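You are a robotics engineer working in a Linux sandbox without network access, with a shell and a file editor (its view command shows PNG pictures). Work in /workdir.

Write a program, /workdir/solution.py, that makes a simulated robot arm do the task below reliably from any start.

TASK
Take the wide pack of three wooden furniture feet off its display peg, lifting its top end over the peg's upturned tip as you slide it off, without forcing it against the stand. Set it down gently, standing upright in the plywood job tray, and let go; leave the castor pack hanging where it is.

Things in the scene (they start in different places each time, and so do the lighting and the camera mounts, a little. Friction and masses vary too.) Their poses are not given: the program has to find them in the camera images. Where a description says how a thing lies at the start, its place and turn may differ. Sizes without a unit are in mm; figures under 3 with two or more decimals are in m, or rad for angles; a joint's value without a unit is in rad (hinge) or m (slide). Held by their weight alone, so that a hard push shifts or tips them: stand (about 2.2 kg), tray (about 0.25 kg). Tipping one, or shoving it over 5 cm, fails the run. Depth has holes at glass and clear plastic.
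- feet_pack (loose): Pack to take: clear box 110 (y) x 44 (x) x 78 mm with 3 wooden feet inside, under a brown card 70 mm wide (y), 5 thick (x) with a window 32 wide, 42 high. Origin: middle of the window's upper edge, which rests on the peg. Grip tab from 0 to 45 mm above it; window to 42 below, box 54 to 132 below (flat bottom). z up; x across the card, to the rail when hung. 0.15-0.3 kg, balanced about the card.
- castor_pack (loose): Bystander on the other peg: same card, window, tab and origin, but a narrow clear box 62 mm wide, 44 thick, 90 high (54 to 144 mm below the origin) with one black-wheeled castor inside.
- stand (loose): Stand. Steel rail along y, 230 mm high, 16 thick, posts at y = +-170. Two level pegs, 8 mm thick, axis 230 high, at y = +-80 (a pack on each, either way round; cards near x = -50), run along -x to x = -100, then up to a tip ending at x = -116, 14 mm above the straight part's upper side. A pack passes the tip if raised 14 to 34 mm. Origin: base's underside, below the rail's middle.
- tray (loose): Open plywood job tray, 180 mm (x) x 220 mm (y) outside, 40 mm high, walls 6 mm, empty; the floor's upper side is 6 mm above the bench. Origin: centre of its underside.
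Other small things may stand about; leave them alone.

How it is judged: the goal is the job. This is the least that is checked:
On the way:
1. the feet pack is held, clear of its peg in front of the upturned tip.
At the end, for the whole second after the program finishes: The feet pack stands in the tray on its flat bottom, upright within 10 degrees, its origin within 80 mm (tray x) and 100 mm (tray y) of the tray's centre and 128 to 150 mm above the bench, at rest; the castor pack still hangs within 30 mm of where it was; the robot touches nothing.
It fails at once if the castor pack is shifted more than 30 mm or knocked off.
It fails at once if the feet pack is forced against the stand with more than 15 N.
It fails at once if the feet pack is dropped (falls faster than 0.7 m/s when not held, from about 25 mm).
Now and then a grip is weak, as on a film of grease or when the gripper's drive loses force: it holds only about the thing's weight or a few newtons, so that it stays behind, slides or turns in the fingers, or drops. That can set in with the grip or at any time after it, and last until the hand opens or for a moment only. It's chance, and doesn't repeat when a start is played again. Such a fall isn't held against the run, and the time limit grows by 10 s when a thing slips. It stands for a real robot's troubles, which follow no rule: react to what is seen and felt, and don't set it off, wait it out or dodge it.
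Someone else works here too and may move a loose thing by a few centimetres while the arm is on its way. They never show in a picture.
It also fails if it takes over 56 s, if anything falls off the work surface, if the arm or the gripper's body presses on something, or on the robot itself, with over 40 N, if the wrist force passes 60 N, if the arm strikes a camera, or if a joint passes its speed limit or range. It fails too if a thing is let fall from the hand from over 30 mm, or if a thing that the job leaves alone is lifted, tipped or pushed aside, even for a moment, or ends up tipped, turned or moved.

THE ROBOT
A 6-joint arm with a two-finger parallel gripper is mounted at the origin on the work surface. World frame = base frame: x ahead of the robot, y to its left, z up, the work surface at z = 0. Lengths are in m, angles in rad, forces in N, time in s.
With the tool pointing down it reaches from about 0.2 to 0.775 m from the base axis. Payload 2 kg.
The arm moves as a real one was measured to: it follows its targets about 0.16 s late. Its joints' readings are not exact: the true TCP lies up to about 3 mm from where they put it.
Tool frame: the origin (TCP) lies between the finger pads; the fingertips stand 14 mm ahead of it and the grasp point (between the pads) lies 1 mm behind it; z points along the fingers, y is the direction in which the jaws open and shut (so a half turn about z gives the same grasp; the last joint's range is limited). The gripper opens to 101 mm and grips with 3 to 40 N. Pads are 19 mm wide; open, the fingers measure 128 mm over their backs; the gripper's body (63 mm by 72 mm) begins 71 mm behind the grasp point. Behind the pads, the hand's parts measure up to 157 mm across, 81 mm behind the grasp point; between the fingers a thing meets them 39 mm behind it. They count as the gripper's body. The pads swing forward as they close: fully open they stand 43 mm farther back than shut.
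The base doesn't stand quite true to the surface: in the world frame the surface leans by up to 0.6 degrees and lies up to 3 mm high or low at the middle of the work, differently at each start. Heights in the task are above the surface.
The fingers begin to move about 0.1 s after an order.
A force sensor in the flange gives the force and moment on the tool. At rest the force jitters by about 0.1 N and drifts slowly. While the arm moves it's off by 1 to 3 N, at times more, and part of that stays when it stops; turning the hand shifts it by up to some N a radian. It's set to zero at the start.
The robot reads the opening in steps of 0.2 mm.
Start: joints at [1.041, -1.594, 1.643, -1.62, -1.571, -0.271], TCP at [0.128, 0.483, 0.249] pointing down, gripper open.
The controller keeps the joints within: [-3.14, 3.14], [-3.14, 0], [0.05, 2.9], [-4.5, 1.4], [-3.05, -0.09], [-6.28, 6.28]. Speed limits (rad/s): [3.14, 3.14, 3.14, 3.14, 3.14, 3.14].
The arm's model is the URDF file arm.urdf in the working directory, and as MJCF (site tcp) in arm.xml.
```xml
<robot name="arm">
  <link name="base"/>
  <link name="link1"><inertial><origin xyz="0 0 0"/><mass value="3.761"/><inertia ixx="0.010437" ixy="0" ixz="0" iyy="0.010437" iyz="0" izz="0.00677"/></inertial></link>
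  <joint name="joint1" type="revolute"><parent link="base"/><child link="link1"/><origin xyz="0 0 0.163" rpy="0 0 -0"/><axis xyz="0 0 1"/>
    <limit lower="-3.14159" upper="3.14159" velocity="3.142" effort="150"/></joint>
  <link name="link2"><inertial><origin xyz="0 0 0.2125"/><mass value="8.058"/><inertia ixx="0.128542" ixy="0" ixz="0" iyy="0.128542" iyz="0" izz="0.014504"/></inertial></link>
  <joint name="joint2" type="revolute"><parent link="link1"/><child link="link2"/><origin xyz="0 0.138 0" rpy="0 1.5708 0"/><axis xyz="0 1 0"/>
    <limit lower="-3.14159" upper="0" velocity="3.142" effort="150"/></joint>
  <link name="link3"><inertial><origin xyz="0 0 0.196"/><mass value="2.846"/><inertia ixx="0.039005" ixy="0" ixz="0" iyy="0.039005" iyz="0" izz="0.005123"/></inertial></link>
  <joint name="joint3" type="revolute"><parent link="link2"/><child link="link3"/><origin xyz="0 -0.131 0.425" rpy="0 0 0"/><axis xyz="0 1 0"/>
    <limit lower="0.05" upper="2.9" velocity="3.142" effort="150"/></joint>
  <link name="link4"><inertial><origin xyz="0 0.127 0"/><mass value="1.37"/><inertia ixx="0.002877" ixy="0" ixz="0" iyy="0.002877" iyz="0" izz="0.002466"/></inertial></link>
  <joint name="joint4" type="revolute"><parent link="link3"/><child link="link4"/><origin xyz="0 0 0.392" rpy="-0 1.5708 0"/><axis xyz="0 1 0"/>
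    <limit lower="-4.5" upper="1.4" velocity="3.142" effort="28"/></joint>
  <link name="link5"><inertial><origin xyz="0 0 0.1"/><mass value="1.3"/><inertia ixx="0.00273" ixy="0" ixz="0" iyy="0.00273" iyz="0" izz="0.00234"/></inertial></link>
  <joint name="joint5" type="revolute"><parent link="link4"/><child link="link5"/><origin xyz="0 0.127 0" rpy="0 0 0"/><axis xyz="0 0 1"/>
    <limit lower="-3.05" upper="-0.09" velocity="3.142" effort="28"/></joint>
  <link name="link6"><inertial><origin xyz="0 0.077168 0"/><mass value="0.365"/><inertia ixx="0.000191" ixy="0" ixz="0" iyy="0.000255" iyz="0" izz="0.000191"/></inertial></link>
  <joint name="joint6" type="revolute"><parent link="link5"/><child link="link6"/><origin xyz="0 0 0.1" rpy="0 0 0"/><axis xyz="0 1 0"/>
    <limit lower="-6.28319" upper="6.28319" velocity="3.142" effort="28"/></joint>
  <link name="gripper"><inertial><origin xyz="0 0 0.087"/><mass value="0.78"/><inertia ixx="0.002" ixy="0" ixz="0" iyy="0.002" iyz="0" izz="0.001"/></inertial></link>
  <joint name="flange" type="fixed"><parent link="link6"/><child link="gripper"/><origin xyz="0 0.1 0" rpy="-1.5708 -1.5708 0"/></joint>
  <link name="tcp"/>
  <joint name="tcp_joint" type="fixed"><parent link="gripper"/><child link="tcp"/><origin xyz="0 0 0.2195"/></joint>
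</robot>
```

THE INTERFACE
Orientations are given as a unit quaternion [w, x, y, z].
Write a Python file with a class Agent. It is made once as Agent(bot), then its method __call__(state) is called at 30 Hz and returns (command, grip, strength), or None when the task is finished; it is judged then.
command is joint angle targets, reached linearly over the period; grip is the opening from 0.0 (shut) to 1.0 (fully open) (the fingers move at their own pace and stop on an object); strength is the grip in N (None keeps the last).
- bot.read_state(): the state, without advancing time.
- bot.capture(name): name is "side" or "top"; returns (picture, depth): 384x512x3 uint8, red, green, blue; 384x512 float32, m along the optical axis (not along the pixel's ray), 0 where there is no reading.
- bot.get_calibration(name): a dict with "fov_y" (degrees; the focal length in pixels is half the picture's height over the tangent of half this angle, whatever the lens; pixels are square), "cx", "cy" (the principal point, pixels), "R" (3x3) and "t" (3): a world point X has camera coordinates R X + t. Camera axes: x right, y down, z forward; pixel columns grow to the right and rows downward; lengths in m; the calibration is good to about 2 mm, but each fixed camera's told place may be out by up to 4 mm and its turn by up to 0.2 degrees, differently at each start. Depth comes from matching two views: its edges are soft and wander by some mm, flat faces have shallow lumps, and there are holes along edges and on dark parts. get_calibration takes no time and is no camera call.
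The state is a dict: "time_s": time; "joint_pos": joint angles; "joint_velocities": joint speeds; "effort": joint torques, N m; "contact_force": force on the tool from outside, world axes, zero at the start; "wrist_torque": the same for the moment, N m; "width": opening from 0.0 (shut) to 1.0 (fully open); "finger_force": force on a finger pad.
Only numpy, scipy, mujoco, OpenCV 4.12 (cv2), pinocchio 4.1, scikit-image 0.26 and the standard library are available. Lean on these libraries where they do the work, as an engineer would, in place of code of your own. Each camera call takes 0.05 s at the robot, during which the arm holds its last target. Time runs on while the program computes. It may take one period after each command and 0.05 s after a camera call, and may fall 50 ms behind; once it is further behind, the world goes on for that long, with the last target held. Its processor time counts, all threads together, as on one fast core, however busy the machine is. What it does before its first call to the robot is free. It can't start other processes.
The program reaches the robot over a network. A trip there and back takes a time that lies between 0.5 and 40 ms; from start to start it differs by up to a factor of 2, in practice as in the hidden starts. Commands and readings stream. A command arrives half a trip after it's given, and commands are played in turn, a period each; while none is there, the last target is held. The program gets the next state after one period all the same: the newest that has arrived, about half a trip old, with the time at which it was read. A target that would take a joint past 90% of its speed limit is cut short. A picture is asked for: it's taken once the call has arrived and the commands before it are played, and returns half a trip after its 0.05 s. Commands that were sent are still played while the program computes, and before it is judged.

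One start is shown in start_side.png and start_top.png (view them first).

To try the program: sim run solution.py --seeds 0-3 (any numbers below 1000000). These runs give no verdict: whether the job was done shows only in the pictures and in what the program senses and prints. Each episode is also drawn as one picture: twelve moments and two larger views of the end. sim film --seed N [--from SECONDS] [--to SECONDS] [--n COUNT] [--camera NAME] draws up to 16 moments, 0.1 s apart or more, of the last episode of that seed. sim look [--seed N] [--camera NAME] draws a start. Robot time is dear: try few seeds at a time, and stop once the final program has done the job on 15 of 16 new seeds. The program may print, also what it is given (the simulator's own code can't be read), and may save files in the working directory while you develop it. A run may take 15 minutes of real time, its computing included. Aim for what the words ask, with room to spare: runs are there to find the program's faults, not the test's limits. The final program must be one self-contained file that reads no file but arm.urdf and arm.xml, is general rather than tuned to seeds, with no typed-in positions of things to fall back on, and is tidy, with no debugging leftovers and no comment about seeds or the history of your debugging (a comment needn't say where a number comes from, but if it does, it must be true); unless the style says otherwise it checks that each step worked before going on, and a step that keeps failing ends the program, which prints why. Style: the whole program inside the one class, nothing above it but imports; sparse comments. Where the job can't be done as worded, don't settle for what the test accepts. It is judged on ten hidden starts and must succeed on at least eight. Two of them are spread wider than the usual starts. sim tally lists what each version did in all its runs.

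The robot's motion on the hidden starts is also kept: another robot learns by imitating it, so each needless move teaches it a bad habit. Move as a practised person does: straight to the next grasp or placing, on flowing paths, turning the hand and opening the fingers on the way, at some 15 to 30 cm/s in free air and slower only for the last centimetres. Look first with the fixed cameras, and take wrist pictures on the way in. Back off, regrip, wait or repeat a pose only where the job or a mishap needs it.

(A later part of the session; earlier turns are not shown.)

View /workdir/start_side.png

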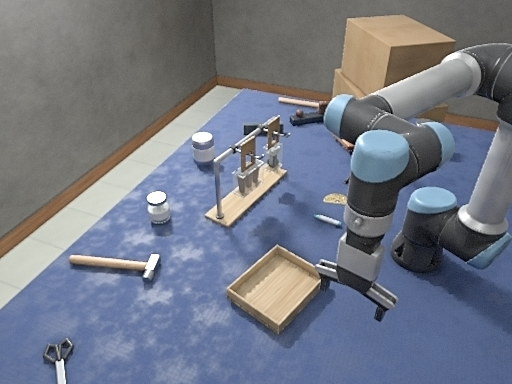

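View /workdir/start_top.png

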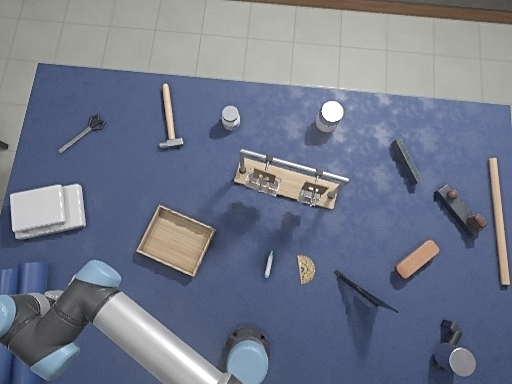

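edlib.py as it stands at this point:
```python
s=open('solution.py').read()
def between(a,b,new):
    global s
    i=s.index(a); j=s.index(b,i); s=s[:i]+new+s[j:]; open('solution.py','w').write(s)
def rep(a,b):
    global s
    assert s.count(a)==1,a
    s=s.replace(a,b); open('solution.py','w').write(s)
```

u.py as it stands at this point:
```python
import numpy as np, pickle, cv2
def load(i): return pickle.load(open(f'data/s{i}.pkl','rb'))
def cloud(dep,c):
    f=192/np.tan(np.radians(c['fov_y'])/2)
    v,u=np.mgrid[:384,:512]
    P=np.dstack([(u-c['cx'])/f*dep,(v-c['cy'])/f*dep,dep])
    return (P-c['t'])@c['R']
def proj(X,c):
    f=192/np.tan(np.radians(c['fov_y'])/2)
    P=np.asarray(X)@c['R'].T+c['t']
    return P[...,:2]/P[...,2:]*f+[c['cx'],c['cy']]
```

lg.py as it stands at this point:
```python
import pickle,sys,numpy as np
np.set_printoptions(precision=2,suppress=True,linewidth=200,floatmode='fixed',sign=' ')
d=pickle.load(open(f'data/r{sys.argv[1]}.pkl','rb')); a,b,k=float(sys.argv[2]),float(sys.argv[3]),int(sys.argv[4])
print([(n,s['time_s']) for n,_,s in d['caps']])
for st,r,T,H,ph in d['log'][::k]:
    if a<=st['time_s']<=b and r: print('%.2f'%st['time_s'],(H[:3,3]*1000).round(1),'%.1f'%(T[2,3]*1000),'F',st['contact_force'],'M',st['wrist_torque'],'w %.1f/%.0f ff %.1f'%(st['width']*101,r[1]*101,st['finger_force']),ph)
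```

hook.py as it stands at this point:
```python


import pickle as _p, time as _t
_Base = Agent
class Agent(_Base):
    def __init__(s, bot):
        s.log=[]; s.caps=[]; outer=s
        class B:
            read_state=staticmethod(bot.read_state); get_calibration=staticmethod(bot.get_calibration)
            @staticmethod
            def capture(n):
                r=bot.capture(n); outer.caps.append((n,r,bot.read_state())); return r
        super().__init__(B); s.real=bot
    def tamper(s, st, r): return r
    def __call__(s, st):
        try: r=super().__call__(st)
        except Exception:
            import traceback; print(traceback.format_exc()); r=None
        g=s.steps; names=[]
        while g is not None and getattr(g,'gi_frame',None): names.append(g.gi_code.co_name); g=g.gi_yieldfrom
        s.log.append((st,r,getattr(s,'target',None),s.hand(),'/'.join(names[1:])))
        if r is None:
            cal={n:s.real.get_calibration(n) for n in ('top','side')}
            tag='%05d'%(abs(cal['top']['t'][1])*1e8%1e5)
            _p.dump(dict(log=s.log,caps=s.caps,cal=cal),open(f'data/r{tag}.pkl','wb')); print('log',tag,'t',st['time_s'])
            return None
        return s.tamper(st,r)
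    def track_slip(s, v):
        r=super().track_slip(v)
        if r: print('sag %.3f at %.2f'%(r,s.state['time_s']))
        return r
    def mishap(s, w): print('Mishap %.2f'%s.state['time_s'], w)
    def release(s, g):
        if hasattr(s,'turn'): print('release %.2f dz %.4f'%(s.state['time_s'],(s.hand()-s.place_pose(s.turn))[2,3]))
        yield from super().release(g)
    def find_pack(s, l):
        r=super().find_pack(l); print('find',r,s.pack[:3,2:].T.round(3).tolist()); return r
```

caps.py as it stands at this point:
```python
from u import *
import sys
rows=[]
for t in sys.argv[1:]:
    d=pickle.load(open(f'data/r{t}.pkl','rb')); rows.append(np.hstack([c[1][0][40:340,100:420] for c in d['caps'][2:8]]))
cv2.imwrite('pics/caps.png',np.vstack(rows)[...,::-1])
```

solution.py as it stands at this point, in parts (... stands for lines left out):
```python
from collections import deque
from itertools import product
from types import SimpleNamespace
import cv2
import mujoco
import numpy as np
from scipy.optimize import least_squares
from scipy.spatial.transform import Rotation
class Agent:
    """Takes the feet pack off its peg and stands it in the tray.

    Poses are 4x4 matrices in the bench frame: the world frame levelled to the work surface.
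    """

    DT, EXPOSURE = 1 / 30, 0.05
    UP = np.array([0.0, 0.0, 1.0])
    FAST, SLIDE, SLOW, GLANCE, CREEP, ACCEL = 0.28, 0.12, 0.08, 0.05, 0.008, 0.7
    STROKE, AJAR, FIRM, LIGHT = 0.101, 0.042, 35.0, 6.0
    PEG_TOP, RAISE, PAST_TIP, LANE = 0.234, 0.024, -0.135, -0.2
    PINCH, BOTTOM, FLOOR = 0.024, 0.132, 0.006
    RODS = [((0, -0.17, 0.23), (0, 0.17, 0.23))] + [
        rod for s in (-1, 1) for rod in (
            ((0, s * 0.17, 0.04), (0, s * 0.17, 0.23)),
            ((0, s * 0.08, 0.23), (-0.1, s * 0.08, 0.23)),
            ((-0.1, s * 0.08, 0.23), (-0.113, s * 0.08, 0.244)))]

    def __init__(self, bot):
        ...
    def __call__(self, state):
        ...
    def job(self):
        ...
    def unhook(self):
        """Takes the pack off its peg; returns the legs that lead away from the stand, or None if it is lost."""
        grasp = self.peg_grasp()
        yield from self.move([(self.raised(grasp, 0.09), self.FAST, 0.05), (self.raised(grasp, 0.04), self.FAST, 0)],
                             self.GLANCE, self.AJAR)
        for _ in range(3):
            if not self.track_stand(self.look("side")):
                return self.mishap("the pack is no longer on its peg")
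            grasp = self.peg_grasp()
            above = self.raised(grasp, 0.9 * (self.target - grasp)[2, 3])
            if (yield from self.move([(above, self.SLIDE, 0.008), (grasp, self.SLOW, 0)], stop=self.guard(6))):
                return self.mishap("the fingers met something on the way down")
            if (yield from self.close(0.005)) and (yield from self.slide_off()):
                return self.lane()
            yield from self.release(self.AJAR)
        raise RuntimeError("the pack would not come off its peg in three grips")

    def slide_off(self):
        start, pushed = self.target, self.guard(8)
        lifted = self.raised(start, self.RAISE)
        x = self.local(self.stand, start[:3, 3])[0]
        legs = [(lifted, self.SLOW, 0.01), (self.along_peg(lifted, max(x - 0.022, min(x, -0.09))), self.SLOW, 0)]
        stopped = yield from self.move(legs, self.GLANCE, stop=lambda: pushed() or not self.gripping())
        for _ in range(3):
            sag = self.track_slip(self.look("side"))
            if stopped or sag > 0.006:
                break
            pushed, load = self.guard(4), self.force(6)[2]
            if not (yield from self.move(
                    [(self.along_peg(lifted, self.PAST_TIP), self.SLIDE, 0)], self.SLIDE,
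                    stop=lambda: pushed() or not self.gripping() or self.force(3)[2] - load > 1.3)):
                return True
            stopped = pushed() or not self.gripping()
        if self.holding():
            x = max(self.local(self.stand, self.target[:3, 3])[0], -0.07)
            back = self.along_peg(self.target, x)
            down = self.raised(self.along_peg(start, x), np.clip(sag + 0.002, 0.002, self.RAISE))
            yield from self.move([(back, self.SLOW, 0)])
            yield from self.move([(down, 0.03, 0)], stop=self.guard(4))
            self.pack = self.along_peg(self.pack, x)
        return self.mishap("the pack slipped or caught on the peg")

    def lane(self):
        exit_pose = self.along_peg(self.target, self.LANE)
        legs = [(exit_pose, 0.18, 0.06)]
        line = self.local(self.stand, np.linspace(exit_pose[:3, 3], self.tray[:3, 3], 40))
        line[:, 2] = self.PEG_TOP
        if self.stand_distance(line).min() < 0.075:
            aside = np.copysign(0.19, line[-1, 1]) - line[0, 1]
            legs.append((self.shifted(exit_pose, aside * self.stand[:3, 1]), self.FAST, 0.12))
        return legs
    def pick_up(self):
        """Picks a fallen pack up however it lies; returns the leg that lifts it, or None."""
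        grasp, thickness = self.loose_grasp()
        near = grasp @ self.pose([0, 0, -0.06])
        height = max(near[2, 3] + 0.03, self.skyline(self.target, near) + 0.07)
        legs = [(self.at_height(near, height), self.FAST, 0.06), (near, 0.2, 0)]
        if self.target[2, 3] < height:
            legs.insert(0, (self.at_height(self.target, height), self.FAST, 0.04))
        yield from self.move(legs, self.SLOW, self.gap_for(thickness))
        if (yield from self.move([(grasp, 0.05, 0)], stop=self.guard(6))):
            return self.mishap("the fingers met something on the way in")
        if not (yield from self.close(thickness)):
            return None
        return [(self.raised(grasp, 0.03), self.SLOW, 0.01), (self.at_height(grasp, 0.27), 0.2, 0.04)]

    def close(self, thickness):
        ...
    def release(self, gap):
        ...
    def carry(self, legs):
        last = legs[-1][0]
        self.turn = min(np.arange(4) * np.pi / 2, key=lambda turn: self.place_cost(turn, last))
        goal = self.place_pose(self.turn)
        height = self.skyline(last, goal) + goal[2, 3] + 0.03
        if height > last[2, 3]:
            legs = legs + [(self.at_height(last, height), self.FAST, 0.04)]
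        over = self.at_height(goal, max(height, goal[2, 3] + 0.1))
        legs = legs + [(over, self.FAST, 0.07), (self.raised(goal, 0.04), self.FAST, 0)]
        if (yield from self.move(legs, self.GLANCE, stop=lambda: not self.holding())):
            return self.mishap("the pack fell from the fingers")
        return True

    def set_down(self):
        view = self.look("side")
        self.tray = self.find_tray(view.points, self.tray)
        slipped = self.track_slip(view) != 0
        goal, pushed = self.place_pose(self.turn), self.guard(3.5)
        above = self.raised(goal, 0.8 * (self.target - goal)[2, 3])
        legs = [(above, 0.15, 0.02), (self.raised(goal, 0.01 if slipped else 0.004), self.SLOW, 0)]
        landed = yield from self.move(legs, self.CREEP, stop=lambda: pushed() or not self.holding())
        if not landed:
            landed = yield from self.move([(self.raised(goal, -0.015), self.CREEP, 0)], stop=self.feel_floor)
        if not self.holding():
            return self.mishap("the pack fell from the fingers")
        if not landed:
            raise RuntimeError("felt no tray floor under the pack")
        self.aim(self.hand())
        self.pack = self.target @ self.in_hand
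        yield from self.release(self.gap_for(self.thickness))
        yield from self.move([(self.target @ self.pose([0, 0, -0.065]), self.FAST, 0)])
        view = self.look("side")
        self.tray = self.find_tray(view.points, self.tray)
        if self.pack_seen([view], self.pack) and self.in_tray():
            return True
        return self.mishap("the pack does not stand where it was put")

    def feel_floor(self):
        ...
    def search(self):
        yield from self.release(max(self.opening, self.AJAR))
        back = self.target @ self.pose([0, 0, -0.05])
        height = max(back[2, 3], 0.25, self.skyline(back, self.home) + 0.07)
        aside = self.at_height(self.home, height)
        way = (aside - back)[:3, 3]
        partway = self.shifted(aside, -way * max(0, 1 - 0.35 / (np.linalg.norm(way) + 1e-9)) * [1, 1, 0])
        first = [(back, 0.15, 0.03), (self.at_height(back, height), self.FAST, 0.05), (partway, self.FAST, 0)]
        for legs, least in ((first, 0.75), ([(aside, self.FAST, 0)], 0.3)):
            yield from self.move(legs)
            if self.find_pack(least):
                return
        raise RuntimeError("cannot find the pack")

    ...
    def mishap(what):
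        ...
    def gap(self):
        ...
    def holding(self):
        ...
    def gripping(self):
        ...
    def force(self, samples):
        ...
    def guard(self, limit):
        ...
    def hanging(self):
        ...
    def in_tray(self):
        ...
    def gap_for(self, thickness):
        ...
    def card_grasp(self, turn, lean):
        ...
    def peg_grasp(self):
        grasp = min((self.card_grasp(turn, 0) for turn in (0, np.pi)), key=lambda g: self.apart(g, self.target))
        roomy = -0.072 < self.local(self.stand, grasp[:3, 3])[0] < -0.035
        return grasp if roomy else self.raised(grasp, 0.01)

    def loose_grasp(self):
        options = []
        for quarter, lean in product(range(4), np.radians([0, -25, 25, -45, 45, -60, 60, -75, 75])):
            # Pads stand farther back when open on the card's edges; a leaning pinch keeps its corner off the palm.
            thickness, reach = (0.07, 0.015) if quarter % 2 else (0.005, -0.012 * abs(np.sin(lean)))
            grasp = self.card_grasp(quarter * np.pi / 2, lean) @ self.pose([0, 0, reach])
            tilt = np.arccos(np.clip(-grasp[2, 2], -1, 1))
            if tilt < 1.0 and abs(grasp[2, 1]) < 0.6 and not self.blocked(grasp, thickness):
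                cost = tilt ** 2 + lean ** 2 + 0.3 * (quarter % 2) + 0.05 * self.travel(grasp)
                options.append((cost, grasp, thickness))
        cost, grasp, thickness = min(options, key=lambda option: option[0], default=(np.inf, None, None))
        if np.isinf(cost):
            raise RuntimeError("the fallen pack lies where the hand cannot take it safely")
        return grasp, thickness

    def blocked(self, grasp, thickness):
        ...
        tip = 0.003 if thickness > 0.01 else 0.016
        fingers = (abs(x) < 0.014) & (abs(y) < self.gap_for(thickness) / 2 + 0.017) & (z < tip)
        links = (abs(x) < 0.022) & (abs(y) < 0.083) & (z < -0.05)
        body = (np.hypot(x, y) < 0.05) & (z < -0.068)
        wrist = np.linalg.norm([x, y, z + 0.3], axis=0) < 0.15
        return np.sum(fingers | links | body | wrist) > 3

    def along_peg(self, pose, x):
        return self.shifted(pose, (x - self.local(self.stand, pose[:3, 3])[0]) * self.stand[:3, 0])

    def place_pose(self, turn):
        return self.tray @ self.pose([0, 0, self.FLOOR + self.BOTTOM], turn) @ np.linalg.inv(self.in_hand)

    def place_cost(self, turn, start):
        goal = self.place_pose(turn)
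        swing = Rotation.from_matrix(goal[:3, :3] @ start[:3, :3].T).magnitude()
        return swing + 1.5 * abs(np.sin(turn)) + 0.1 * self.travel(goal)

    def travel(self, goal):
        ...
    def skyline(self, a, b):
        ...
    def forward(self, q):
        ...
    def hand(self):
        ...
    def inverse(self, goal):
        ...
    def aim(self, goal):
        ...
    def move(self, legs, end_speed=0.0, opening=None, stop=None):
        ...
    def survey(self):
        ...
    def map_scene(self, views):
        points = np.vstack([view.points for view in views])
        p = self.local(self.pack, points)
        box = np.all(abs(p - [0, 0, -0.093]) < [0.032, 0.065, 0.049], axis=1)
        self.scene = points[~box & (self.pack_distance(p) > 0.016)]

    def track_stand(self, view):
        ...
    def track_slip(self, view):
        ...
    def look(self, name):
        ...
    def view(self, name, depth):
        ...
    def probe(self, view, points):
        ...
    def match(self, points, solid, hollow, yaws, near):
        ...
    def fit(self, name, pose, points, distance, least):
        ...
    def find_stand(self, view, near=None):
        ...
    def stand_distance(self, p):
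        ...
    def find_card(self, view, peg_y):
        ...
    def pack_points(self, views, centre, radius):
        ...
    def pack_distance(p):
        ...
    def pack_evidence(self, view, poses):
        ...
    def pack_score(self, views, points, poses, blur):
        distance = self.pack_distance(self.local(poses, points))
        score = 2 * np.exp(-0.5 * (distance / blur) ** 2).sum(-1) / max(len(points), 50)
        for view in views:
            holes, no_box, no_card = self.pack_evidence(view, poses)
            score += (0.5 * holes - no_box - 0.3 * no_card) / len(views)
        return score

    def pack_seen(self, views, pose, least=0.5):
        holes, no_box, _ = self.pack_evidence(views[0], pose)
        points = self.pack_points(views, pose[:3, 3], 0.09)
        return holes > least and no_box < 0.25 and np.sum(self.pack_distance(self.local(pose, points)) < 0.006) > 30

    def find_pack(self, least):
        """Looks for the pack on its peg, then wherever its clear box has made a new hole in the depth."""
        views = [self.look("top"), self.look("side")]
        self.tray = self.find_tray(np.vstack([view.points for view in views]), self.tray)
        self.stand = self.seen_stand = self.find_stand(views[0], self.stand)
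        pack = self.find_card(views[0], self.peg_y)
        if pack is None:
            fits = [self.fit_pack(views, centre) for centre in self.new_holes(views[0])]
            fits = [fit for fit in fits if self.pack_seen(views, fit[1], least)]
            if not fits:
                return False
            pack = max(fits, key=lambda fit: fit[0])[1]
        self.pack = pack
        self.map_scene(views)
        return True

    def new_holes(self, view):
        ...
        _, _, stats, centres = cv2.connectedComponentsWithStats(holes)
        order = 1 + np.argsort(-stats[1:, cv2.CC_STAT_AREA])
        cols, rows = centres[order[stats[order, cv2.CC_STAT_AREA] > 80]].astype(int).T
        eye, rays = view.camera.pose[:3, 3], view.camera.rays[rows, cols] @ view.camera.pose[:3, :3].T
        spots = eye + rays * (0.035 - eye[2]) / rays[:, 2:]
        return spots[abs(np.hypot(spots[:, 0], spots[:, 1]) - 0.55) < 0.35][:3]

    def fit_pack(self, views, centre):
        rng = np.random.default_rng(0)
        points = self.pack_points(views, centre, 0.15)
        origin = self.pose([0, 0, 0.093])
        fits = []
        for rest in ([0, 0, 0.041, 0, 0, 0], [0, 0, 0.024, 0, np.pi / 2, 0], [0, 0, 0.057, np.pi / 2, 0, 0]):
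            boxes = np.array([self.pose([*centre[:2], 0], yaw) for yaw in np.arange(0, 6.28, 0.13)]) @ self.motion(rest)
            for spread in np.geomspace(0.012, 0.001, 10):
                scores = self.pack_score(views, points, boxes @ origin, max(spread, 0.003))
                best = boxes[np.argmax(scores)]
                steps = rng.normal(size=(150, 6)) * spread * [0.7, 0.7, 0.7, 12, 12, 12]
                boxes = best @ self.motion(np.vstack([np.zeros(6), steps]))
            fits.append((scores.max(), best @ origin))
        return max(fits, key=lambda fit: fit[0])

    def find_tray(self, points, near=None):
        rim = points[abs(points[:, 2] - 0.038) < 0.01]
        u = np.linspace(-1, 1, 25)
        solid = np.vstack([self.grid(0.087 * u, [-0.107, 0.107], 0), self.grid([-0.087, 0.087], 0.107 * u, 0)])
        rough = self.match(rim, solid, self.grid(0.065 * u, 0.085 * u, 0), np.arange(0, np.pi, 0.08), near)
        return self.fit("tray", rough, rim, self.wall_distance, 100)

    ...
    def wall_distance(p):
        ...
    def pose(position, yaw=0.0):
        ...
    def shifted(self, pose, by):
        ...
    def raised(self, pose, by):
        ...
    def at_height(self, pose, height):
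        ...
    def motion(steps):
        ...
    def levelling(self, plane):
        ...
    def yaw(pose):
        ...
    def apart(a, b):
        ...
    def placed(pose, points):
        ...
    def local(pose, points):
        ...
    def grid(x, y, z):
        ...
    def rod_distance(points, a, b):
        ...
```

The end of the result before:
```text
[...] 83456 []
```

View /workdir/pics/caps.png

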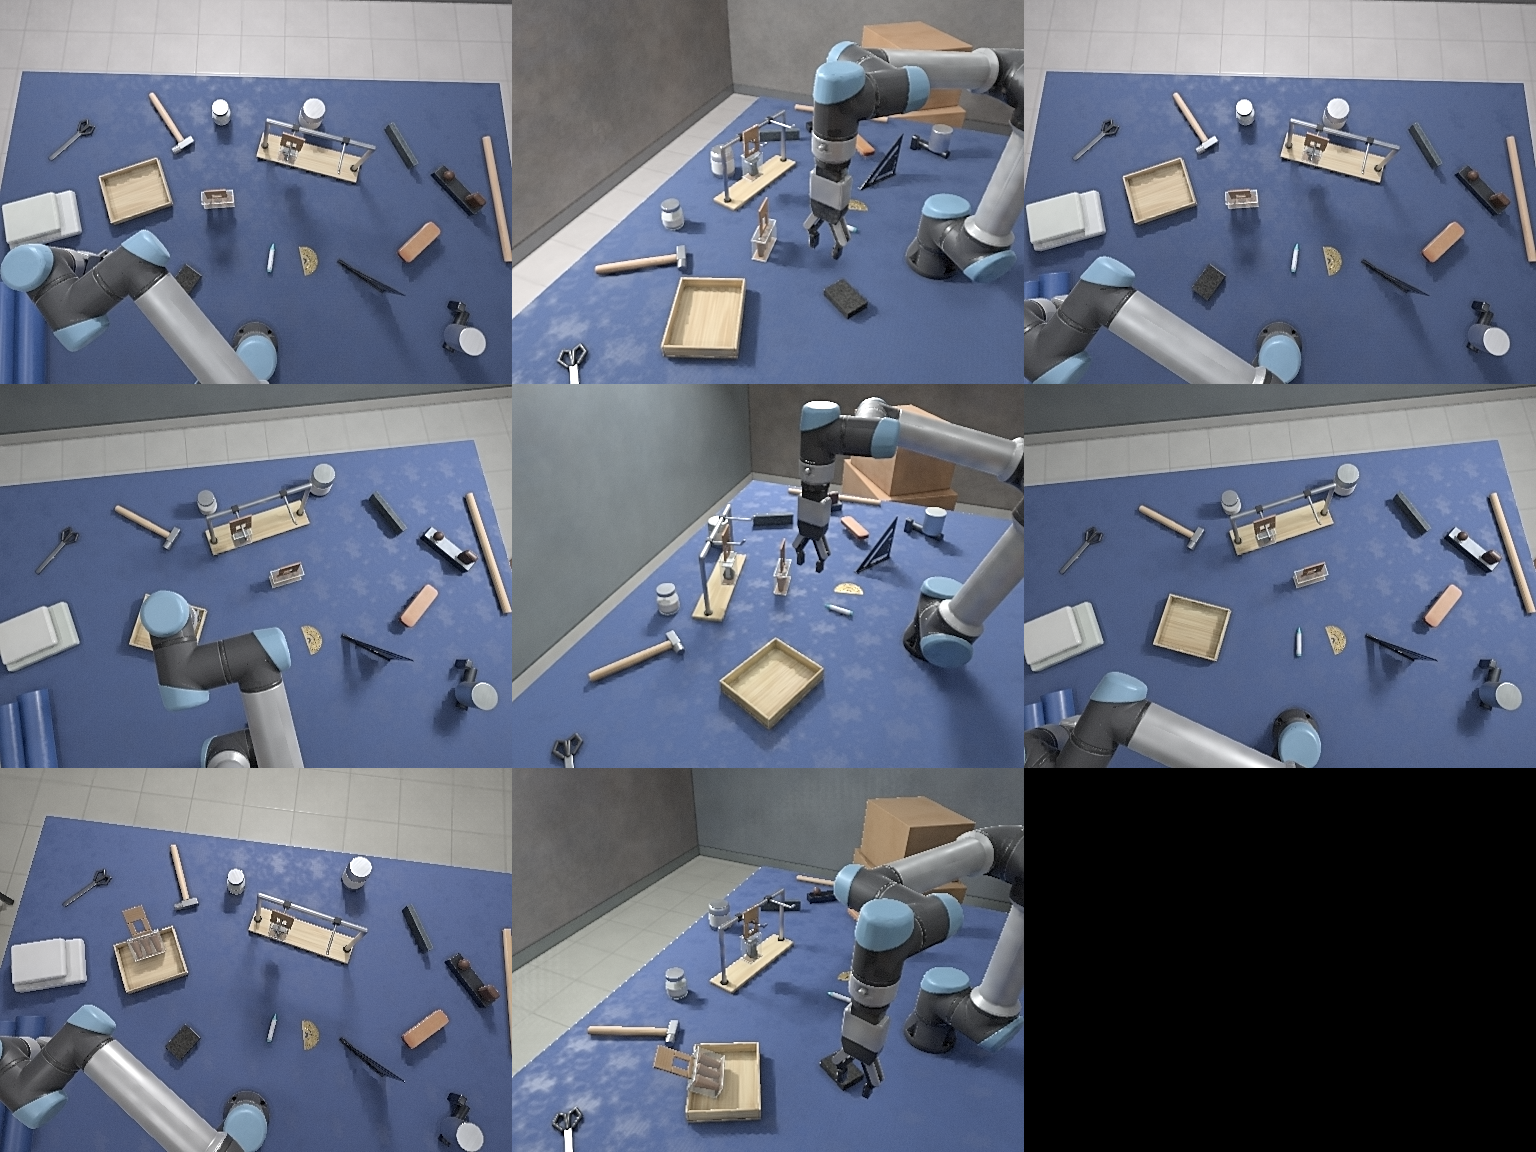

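```bash
cd /workdir; python - <<'E'
from edlib import *
between('''        for _ in range(3):
            sag =''','    def lane(','''        for _ in range(3):
            if stopped or self.track_slip(self.look("side")) > 0.007:
                break
            pushed, load = self.guard(4), self.force(6)[2]

            def trouble():
                slipping = not self.gripping() or self.force(3)[2] - load > 1.3
                return pushed() or (slipping and self.peg_x(self.target) > self.TIP)

            if not (yield from self.move([(self.along_peg(lifted, self.TIP - 0.025), self.SLIDE, 0)], self.SLIDE,
                                         stop=trouble)):
                return True
            stopped = pushed() or not self.gripping()
        self.mishap("the pack slipped or caught on the peg")
        yield from self.hang_back(start)
        return False

    def hang_back(self, start):
        x = max(self.peg_x(self.target), -0.07)
        self.pack, self.speed = self.along_peg(self.pack, x), 0.0
        yield from self.move([(self.raised(self.along_peg(self.target, x), 0.002), self.SLOW, 0)], stop=self.guard(6))
        if self.holding():
            gap = np.clip(self.track_slip(self.look("side")), 0, self.RAISE) + 0.003
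            down = self.at_height(self.target, min(self.target[2, 3], start[2, 3] + gap))
            self.strength = self.LIGHT
            if (yield from self.move([(down, 0.025, 0)], stop=self.guard(3))):
                self.aim(self.hand())

''')
rep("PEG_TOP, RAISE, PAST_TIP, LANE = 0.234, 0.024, -0.135, -0.2","PEG_TOP, RAISE, TIP, LANE, LIFT = 0.234, 0.024, -0.116, -0.2, 0.24")
rep("x = self.local(self.stand, start[:3, 3])[0]","x = self.peg_x(start)")
rep("self.local(self.stand, grasp[:3, 3])[0]","self.peg_x(grasp)")
rep("(x - self.local(self.stand, pose[:3, 3])[0])","(x - self.peg_x(pose))")
rep("    def along_peg(","""    def peg_x(self, pose):
        return self.local(self.stand, pose[:3, 3])[0]

    def along_peg(""")
rep('''        yield from self.move(legs, self.SLOW, self.gap_for(thickness))
        if (yield from self.move([(grasp, 0.05, 0)], stop=self.guard(6))):''','''        yield from self.move(legs, self.GLANCE, self.gap_for(thickness))
        grasp = self.track_pack(self.look("side")) @ grasp
        legs = [(grasp @ self.pose([0, 0, -0.05]), self.SLOW, 0.008), (grasp, self.GLANCE, 0)]
        if (yield from self.move(legs, stop=self.guard(6))):''')
rep("self.at_height(grasp, 0.27)","self.at_height(grasp, self.LIFT)")
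between('''        first = [(back''','''        raise RuntimeError("cannot find the pack")''','''        up = self.shifted(aside, -way * [1, 1, 0])
        for legs in ([(back, 0.15, 0.02), (up, self.FAST, 0.05), (partway, self.FAST, 0)], [(aside, self.FAST, 0)]):
            yield from self.move(legs)
            if self.find_pack():
                return
''')
rep('''                cost = tilt ** 2 + lean ** 2 + 0.3 * (quarter % 2) + 0.05 * self.travel(grasp)
''','''                in_hand = np.linalg.inv(grasp) @ self.pack
                travel = (self.travel(grasp) + self.travel(self.at_height(grasp @ self.pose([0, 0, -0.06]), self.LIFT))
                          + min(self.travel(self.place_pose(turn, in_hand)) for turn in self.QUARTERS))
                cost = tilt ** 2 + lean ** 2 + 0.6 * (quarter % 2) + 0.03 * travel
''')
rep("min(np.arange(4) * np.pi / 2, key","min(self.QUARTERS, key")
rep("self.card_grasp(quarter * np.pi / 2, lean)","self.card_grasp(self.QUARTERS[quarter], lean)")
rep("    UP = np.array([0.0, 0.0, 1.0])","    UP, QUARTERS = np.array([0.0, 0.0, 1.0]), np.arange(4) * np.pi / 2")
rep("def place_pose(self, turn)","def place_pose(self, turn, in_hand)")
rep("turn) @ np.linalg.inv(self.in_hand)","turn) @ np.linalg.inv(in_hand)")
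rep("goal = self.place_pose(turn)","goal = self.place_pose(turn, self.in_hand)")
rep("goal = self.place_pose(self.turn)","goal = self.place_pose(self.turn, self.in_hand)")
rep("pushed = self.place_pose(self.turn)","pushed = self.place_pose(self.turn, self.in_hand)")
between('    def pack_seen','        """Looks for the pack on','''    def pack_seen(self, views, pose):
        holes, no_box, _ = self.pack_evidence(views[0], pose)
        outline = self.placed(pose, self.grid(0, [-0.035, 0.035], np.linspace(-self.BOTTOM, 0, 6)))
        hidden = np.mean(self.probe(views[0], outline) < -0.2)
        support = np.sum(self.pack_distance(self.local(pose, self.pack_points(views, pose[:3, 3], 0.09))) < 0.006)
        return holes > 0.35 and no_box < 0.3 and hidden < 0.2 and support > 30

    def find_pack(self):
''')
rep("fit[1], least)","fit[1])")
between('    def fit_pack','    def find_tray','''    def fit_pack(self, views, centre):
        spins = np.array([self.pose([*centre[:2], 0], yaw) for yaw in np.arange(0, 2 * np.pi, 0.13)])
        rests = self.motion([[0, 0, 0.041, 0, 0, 0], [0, 0, 0.024, 0, np.pi / 2, 0], [0, 0, 0.057, np.pi / 2, 0, 0]])
        return max((self.refine_pack(views, centre, spins @ rest @ self.pose(-self.BOX)) for rest in rests),
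                   key=lambda fit: fit[0])

    def refine_pack(self, views, centre, poses):
        rng = np.random.default_rng(0)
        points = self.pack_points(views, centre, 0.15)
        for spread in np.geomspace(0.012, 0.001, 12):
            scores = self.pack_score(views, points, poses, max(spread, 0.003))
            best = poses[np.argmax(scores)]
            steps = np.vstack([np.zeros(6), rng.normal(size=(150, 6)) * spread * [0.7, 0.7, 0.7, 12, 12, 12]])
            poses = best @ self.pose(self.BOX) @ self.motion(steps) @ self.pose(-self.BOX)
        return scores.max(), best

''')
rep('''    def track_slip(''','''    def track_pack(self, view):
        """Follows a fallen pack that has been moved; returns its displacement."""
        steps = np.linspace(-0.05, 0.05, 11)
        poses = np.array([self.shifted(self.pack, step) for step in self.grid(steps, steps, 0)])
        before, (_, pack) = self.pack, self.refine_pack([view], self.placed(self.pack, self.BOX), poses)
        if self.apart(pack, before) > 0.012 and self.pack_seen([view], pack):
            self.pack = pack
        return self.pack @ np.linalg.inv(before)

    def track_slip(''')
rep("p - [0, 0, -0.093]","p - self.BOX")
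rep("PINCH, BOTTOM, FLOOR = 0.024, 0.132, 0.006","PINCH, BOTTOM, FLOOR, BOX = 0.024, 0.132, 0.006, np.array([0, 0, -0.093])")
E
sed -i 's/place_pose(s.turn)/place_pose(s.turn,s.in_hand)/; s/def find_pack(s, l)/def find_pack(s)/; s/find_pack(l)/find_pack()/' hook.py
cat >> hook.py <<'E'
    def loose_grasp(s):
        g,t=super().loose_grasp(); print('grasp',t,g[:3,1:].T.round(3).tolist()); return g,t
    def track_pack(s,v):
        b=s.pack; r=super().track_pack(v); print('moved',(s.pack-b)[:3,3].round(3)); return r
E
for t in 16545 29123 83456; do cp data/r$t.pkl data/rd$t.pkl; done
cat > off3.py <<'E'
from u import *
import time, sys
from solution import Agent
np.set_printoptions(precision=3,suppress=True,linewidth=200)
for t in sys.argv[1:]:
    d=pickle.load(open(f'data/r{t}.pkl','rb')); caps=d['caps']
    class B:
        k=0
        read_state=lambda:caps[B.k][2]; get_calibration=lambda n:d['cal'][n]; capture=lambda n:caps[B.k+(n=='side')][1]
    a=Agent(B); a.state=caps[0][2]; a.survey()
    for k in range(2,len(caps)):
        if caps[k][0]!='top': continue
        B.k=k; a.state=caps[k][2]; a.q=a.state['joint_pos']; a.target=a.hand()
        ok=a.find_pack(); print(t,k,ok,a.pack[:3,[0,2,3]].T.ravel())
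        if ok:
            g,th=a.loose_grasp(); print('   ',th,g[:3,1:].T.ravel(),[a.blocked(a.card_grasp(q,0),.005) for q in (0,np.pi)],[a.travel(a.card_grasp(q,0)) for q in a.QUARTERS])
            p=a.local(a.pack,a.scene); print('    near',np.sum(np.linalg.norm(p,axis=1)<.06))
            true=a.pack
            for dx in ([0,0,0],[.02,.01,0],[-.01,-.03,0]):
                a.pack=a.shifted(true,dx); a.track_pack(a.look('side')); print('    track',(a.pack-true)[:3,3],round(a.apart(a.pack,true),4))
E
OMP_NUM_THREADS=1 python off3.py d16545 d29123 d83456; python lg.py d29123 11 21 12 | cut -c1-130
```

```text
d16545 4 True [-0.992 -0.124 -0.011 -0.015  0.033  0.999  0.485  0.144  0.133]
    0.005 [ 0.992  0.124  0.011  0.015 -0.033 -0.999  0.484  0.144  0.157] [np.False_, np.False_] [np.float64(2.2476104858815775), np.float64(1.0239158683104823), np.float64(1.4070659112267623), np.float64(2.801085603592713)]
    near 0
    track [0. 0. 0.] 0.0
    track [0. 0. 0.] 0.0
    track [0. 0. 0.] 0.0
d16545 6 True [ 0.995  0.104 -0.     0.001 -0.003  1.     0.486  0.141  0.131]
    0.005 [ 0.995  0.104 -0.    -0.001  0.003 -1.     0.486  0.141  0.155] [np.False_, np.False_] [np.float64(1.8124182311772932), np.float64(3.17731158961155), np.float64(2.1138540249425066), np.float64(1.187106000894251)]
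    near 1
    track [0. 0. 0.] 0.0
    track [-0.    -0.    -0.001] 0.0023
    track [-0.    -0.    -0.001] 0.0023
d29123 4 True [-0.984 -0.18  -0.013 -0.011 -0.011  1.     0.511 -0.115  0.133]
    0.005 [ 0.984  0.18   0.013  0.011  0.011 -1.     0.511 -0.115  0.157] [np.False_, np.False_] [np.float64(2.266059370983585), np.float64(1.0324979907399658), np.float64(1.3899171508181116), np.float64(2.7807376247302806)]
    near 0
    track [ 0.003 -0.001 -0.009] 0.0158
    track [ 0.003 -0.001 -0.009] 0.0158
    track [ 0.003 -0.001 -0.009] 0.0158
d29123 6 True [-0.98  -0.197 -0.003 -0.001 -0.007  1.     0.51  -0.112  0.133]
    0.005 [-0.98  -0.197 -0.003  0.001  0.007 -1.     0.51  -0.112  0.157] [np.False_, np.False_] [np.float64(1.9952086352140384), np.float64(1.653106233409764), np.float64(2.5336663733969726), np.float64(3.8782712440181535)]
    near 1
    track [0. 0. 0.] 0.0
    track [ 0.002  0.001 -0.001] 0.0041
    track [ 0.002  0.001 -0.001] 0.0041
d83456 4 True [ 0.468  0.205 -0.86   0.761  0.402  0.51   0.587  0.466  0.091]
    0.07 [ 0.45  -0.893  0.032  0.025 -0.023 -0.999  0.606  0.476  0.089] [np.False_, np.False_] [inf, inf, inf, inf]
    near 14
    track [0. 0. 0.] 0.0
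    track [-0.001 -0.002 -0.001] 0.0021
    track [-0.    -0.002 -0.001] 0.0033
[('top', 0.0583), ('side', 0.1333), ('side', 3.8167), ('side', 5.6583), ('top', 9.4917), ('side', 9.5667), ('top', 11.4), ('side',
11.00 [ 173.20  414.20  329.90] 329.6 F [ 0.24 -0.85  0.07] M [-0.00  0.01 -0.00] w 42.0/42 ff 0.0 search/move
11.68 [ 125.80  483.50  329.60] 328.8 F [ 0.33 -0.00 -0.07] M [ 0.04  0.03 -0.01] w 42.0/42 ff 0.0 pick_up/move
12.07 [ 140.90  460.40  326.40] 321.9 F [-0.12  1.07 -0.79] M [ 0.09  0.05 -0.00] w 42.0/42 ff 0.0 pick_up/move
12.47 [ 186.00  391.00  316.90] 311.6 F [-2.57 -0.59 -0.08] M [ 0.00  0.02  0.01] w 42.0/42 ff 0.0 pick_up/move
12.88 [ 233.90  316.70  306.50] 301.2 F [-3.65 -0.94 -0.22] M [-0.00  0.03  0.00] w 42.0/42 ff 0.0 pick_up/move
13.28 [ 281.90  242.30  296.10] 290.9 F [-5.18  0.48 -0.01] M [-0.01  0.05 -0.01] w 42.0/42 ff 0.0 pick_up/move
13.68 [ 329.90  168.00  285.70] 280.5 F [-7.33  0.47 -0.01] M [ 0.01  0.06 -0.04] w 42.0/42 ff 0.0 pick_up/move
14.07 [ 377.80   93.60  275.40] 270.2 F [-8.22  2.65  0.10] M [ 0.03  0.06 -0.06] w 42.0/42 ff 0.0 pick_up/move
14.47 [ 425.70   19.10  265.20] 259.9 F [-9.76  5.37 -0.25] M [ 0.04  0.07 -0.10] w 42.0/42 ff 0.0 pick_up/move
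14.88 [473.70 -55.40 254.90] 247.0 F [-8.64  5.80  0.82] M [ 0.04  0.06 -0.13] w 42.0/42 ff 0.0 pick_up/move
15.28 [ 506.70 -107.30  227.30] 211.8 F [-8.69  7.47 -0.45] M [-0.01  0.01 -0.15] w 42.0/42 ff 0.0 pick_up/move
15.68 [ 509.00 -110.80  201.90] 191.9 F [-8.68  7.48  0.24] M [ 0.05  0.07 -0.14] w 42.0/42 ff 0.0 pick_up/move
16.07 [ 509.20 -111.00  181.90] 171.9 F [-8.60  6.83  0.00] M [ 0.06  0.06 -0.16] w 42.0/42 ff 0.0 pick_up/move
16.48 [ 509.40 -111.20  162.00] 157.1 F [-8.78  7.36 -0.42] M [ 0.05  0.06 -0.16] w 42.0/24 ff 0.0 pick_up/close
16.88 [ 509.50 -111.20  157.10] 157.1 F [-8.76  7.25  0.34] M [ 0.05  0.06 -0.16] w 9.0/0 ff 0.0 pick_up/close
17.27 [ 509.20 -111.10  160.00] 173.7 F [-8.97  7.07 -3.09] M [ 0.04  0.18 -0.15] w 3.9/0 ff 29.9 carry/move
17.68 [ 509.40 -111.10  198.40] 236.3 F [-8.61  7.30 -3.73] M [ 0.07  0.07 -0.14] w 3.9/0 ff 29.9 carry/move
18.07 [505.10 -96.30 261.10] 269.1 F [-7.83  7.24 -1.55] M [-0.08  0.03 -0.16] w 3.9/0 ff 30.3 carry/move
18.48 [479.40 -11.50 267.90] 267.2 F [-8.09  7.71 -2.21] M [ 0.05  0.05 -0.17] w 3.9/0 ff 30.3 carry/move
18.88 [ 447.80   91.40  266.10] 265.2 F [-7.58  8.09 -2.14] M [ 0.04  0.05 -0.15] w 3.9/0 ff 30.3 carry/move
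19.27 [ 416.10  194.40  264.10] 263.3 F [-5.66  8.56 -3.09] M [ 0.05  0.03 -0.16] w 3.9/0 ff 30.3 carry/move
19.68 [ 387.10  288.30  251.60] 225.5 F [-7.72  9.31 -1.36] M [ 0.20  0.09 -0.18] w 3.9/0 ff 30.3 carry/move
20.14 [ 378.70  314.70  200.60] 182.2 F [-6.45  9.94 -1.74] M [ 0.05  0.03 -0.20] w 3.9/0 ff 30.3 set_down/move
20.54 [ 378.90  315.20  168.10] 168.1 F [-6.53 10.24  4.43] M [ 0.49  0.15 -0.17] w 4.2/42 ff 22.2 set_down/release/release
20.94 [ 378.90  315.20  168.20] 174.6 F [-6.34  9.32  0.23] M [ 0.03  0.02 -0.18] w 39.2/42 ff 0.0 set_down/move
```

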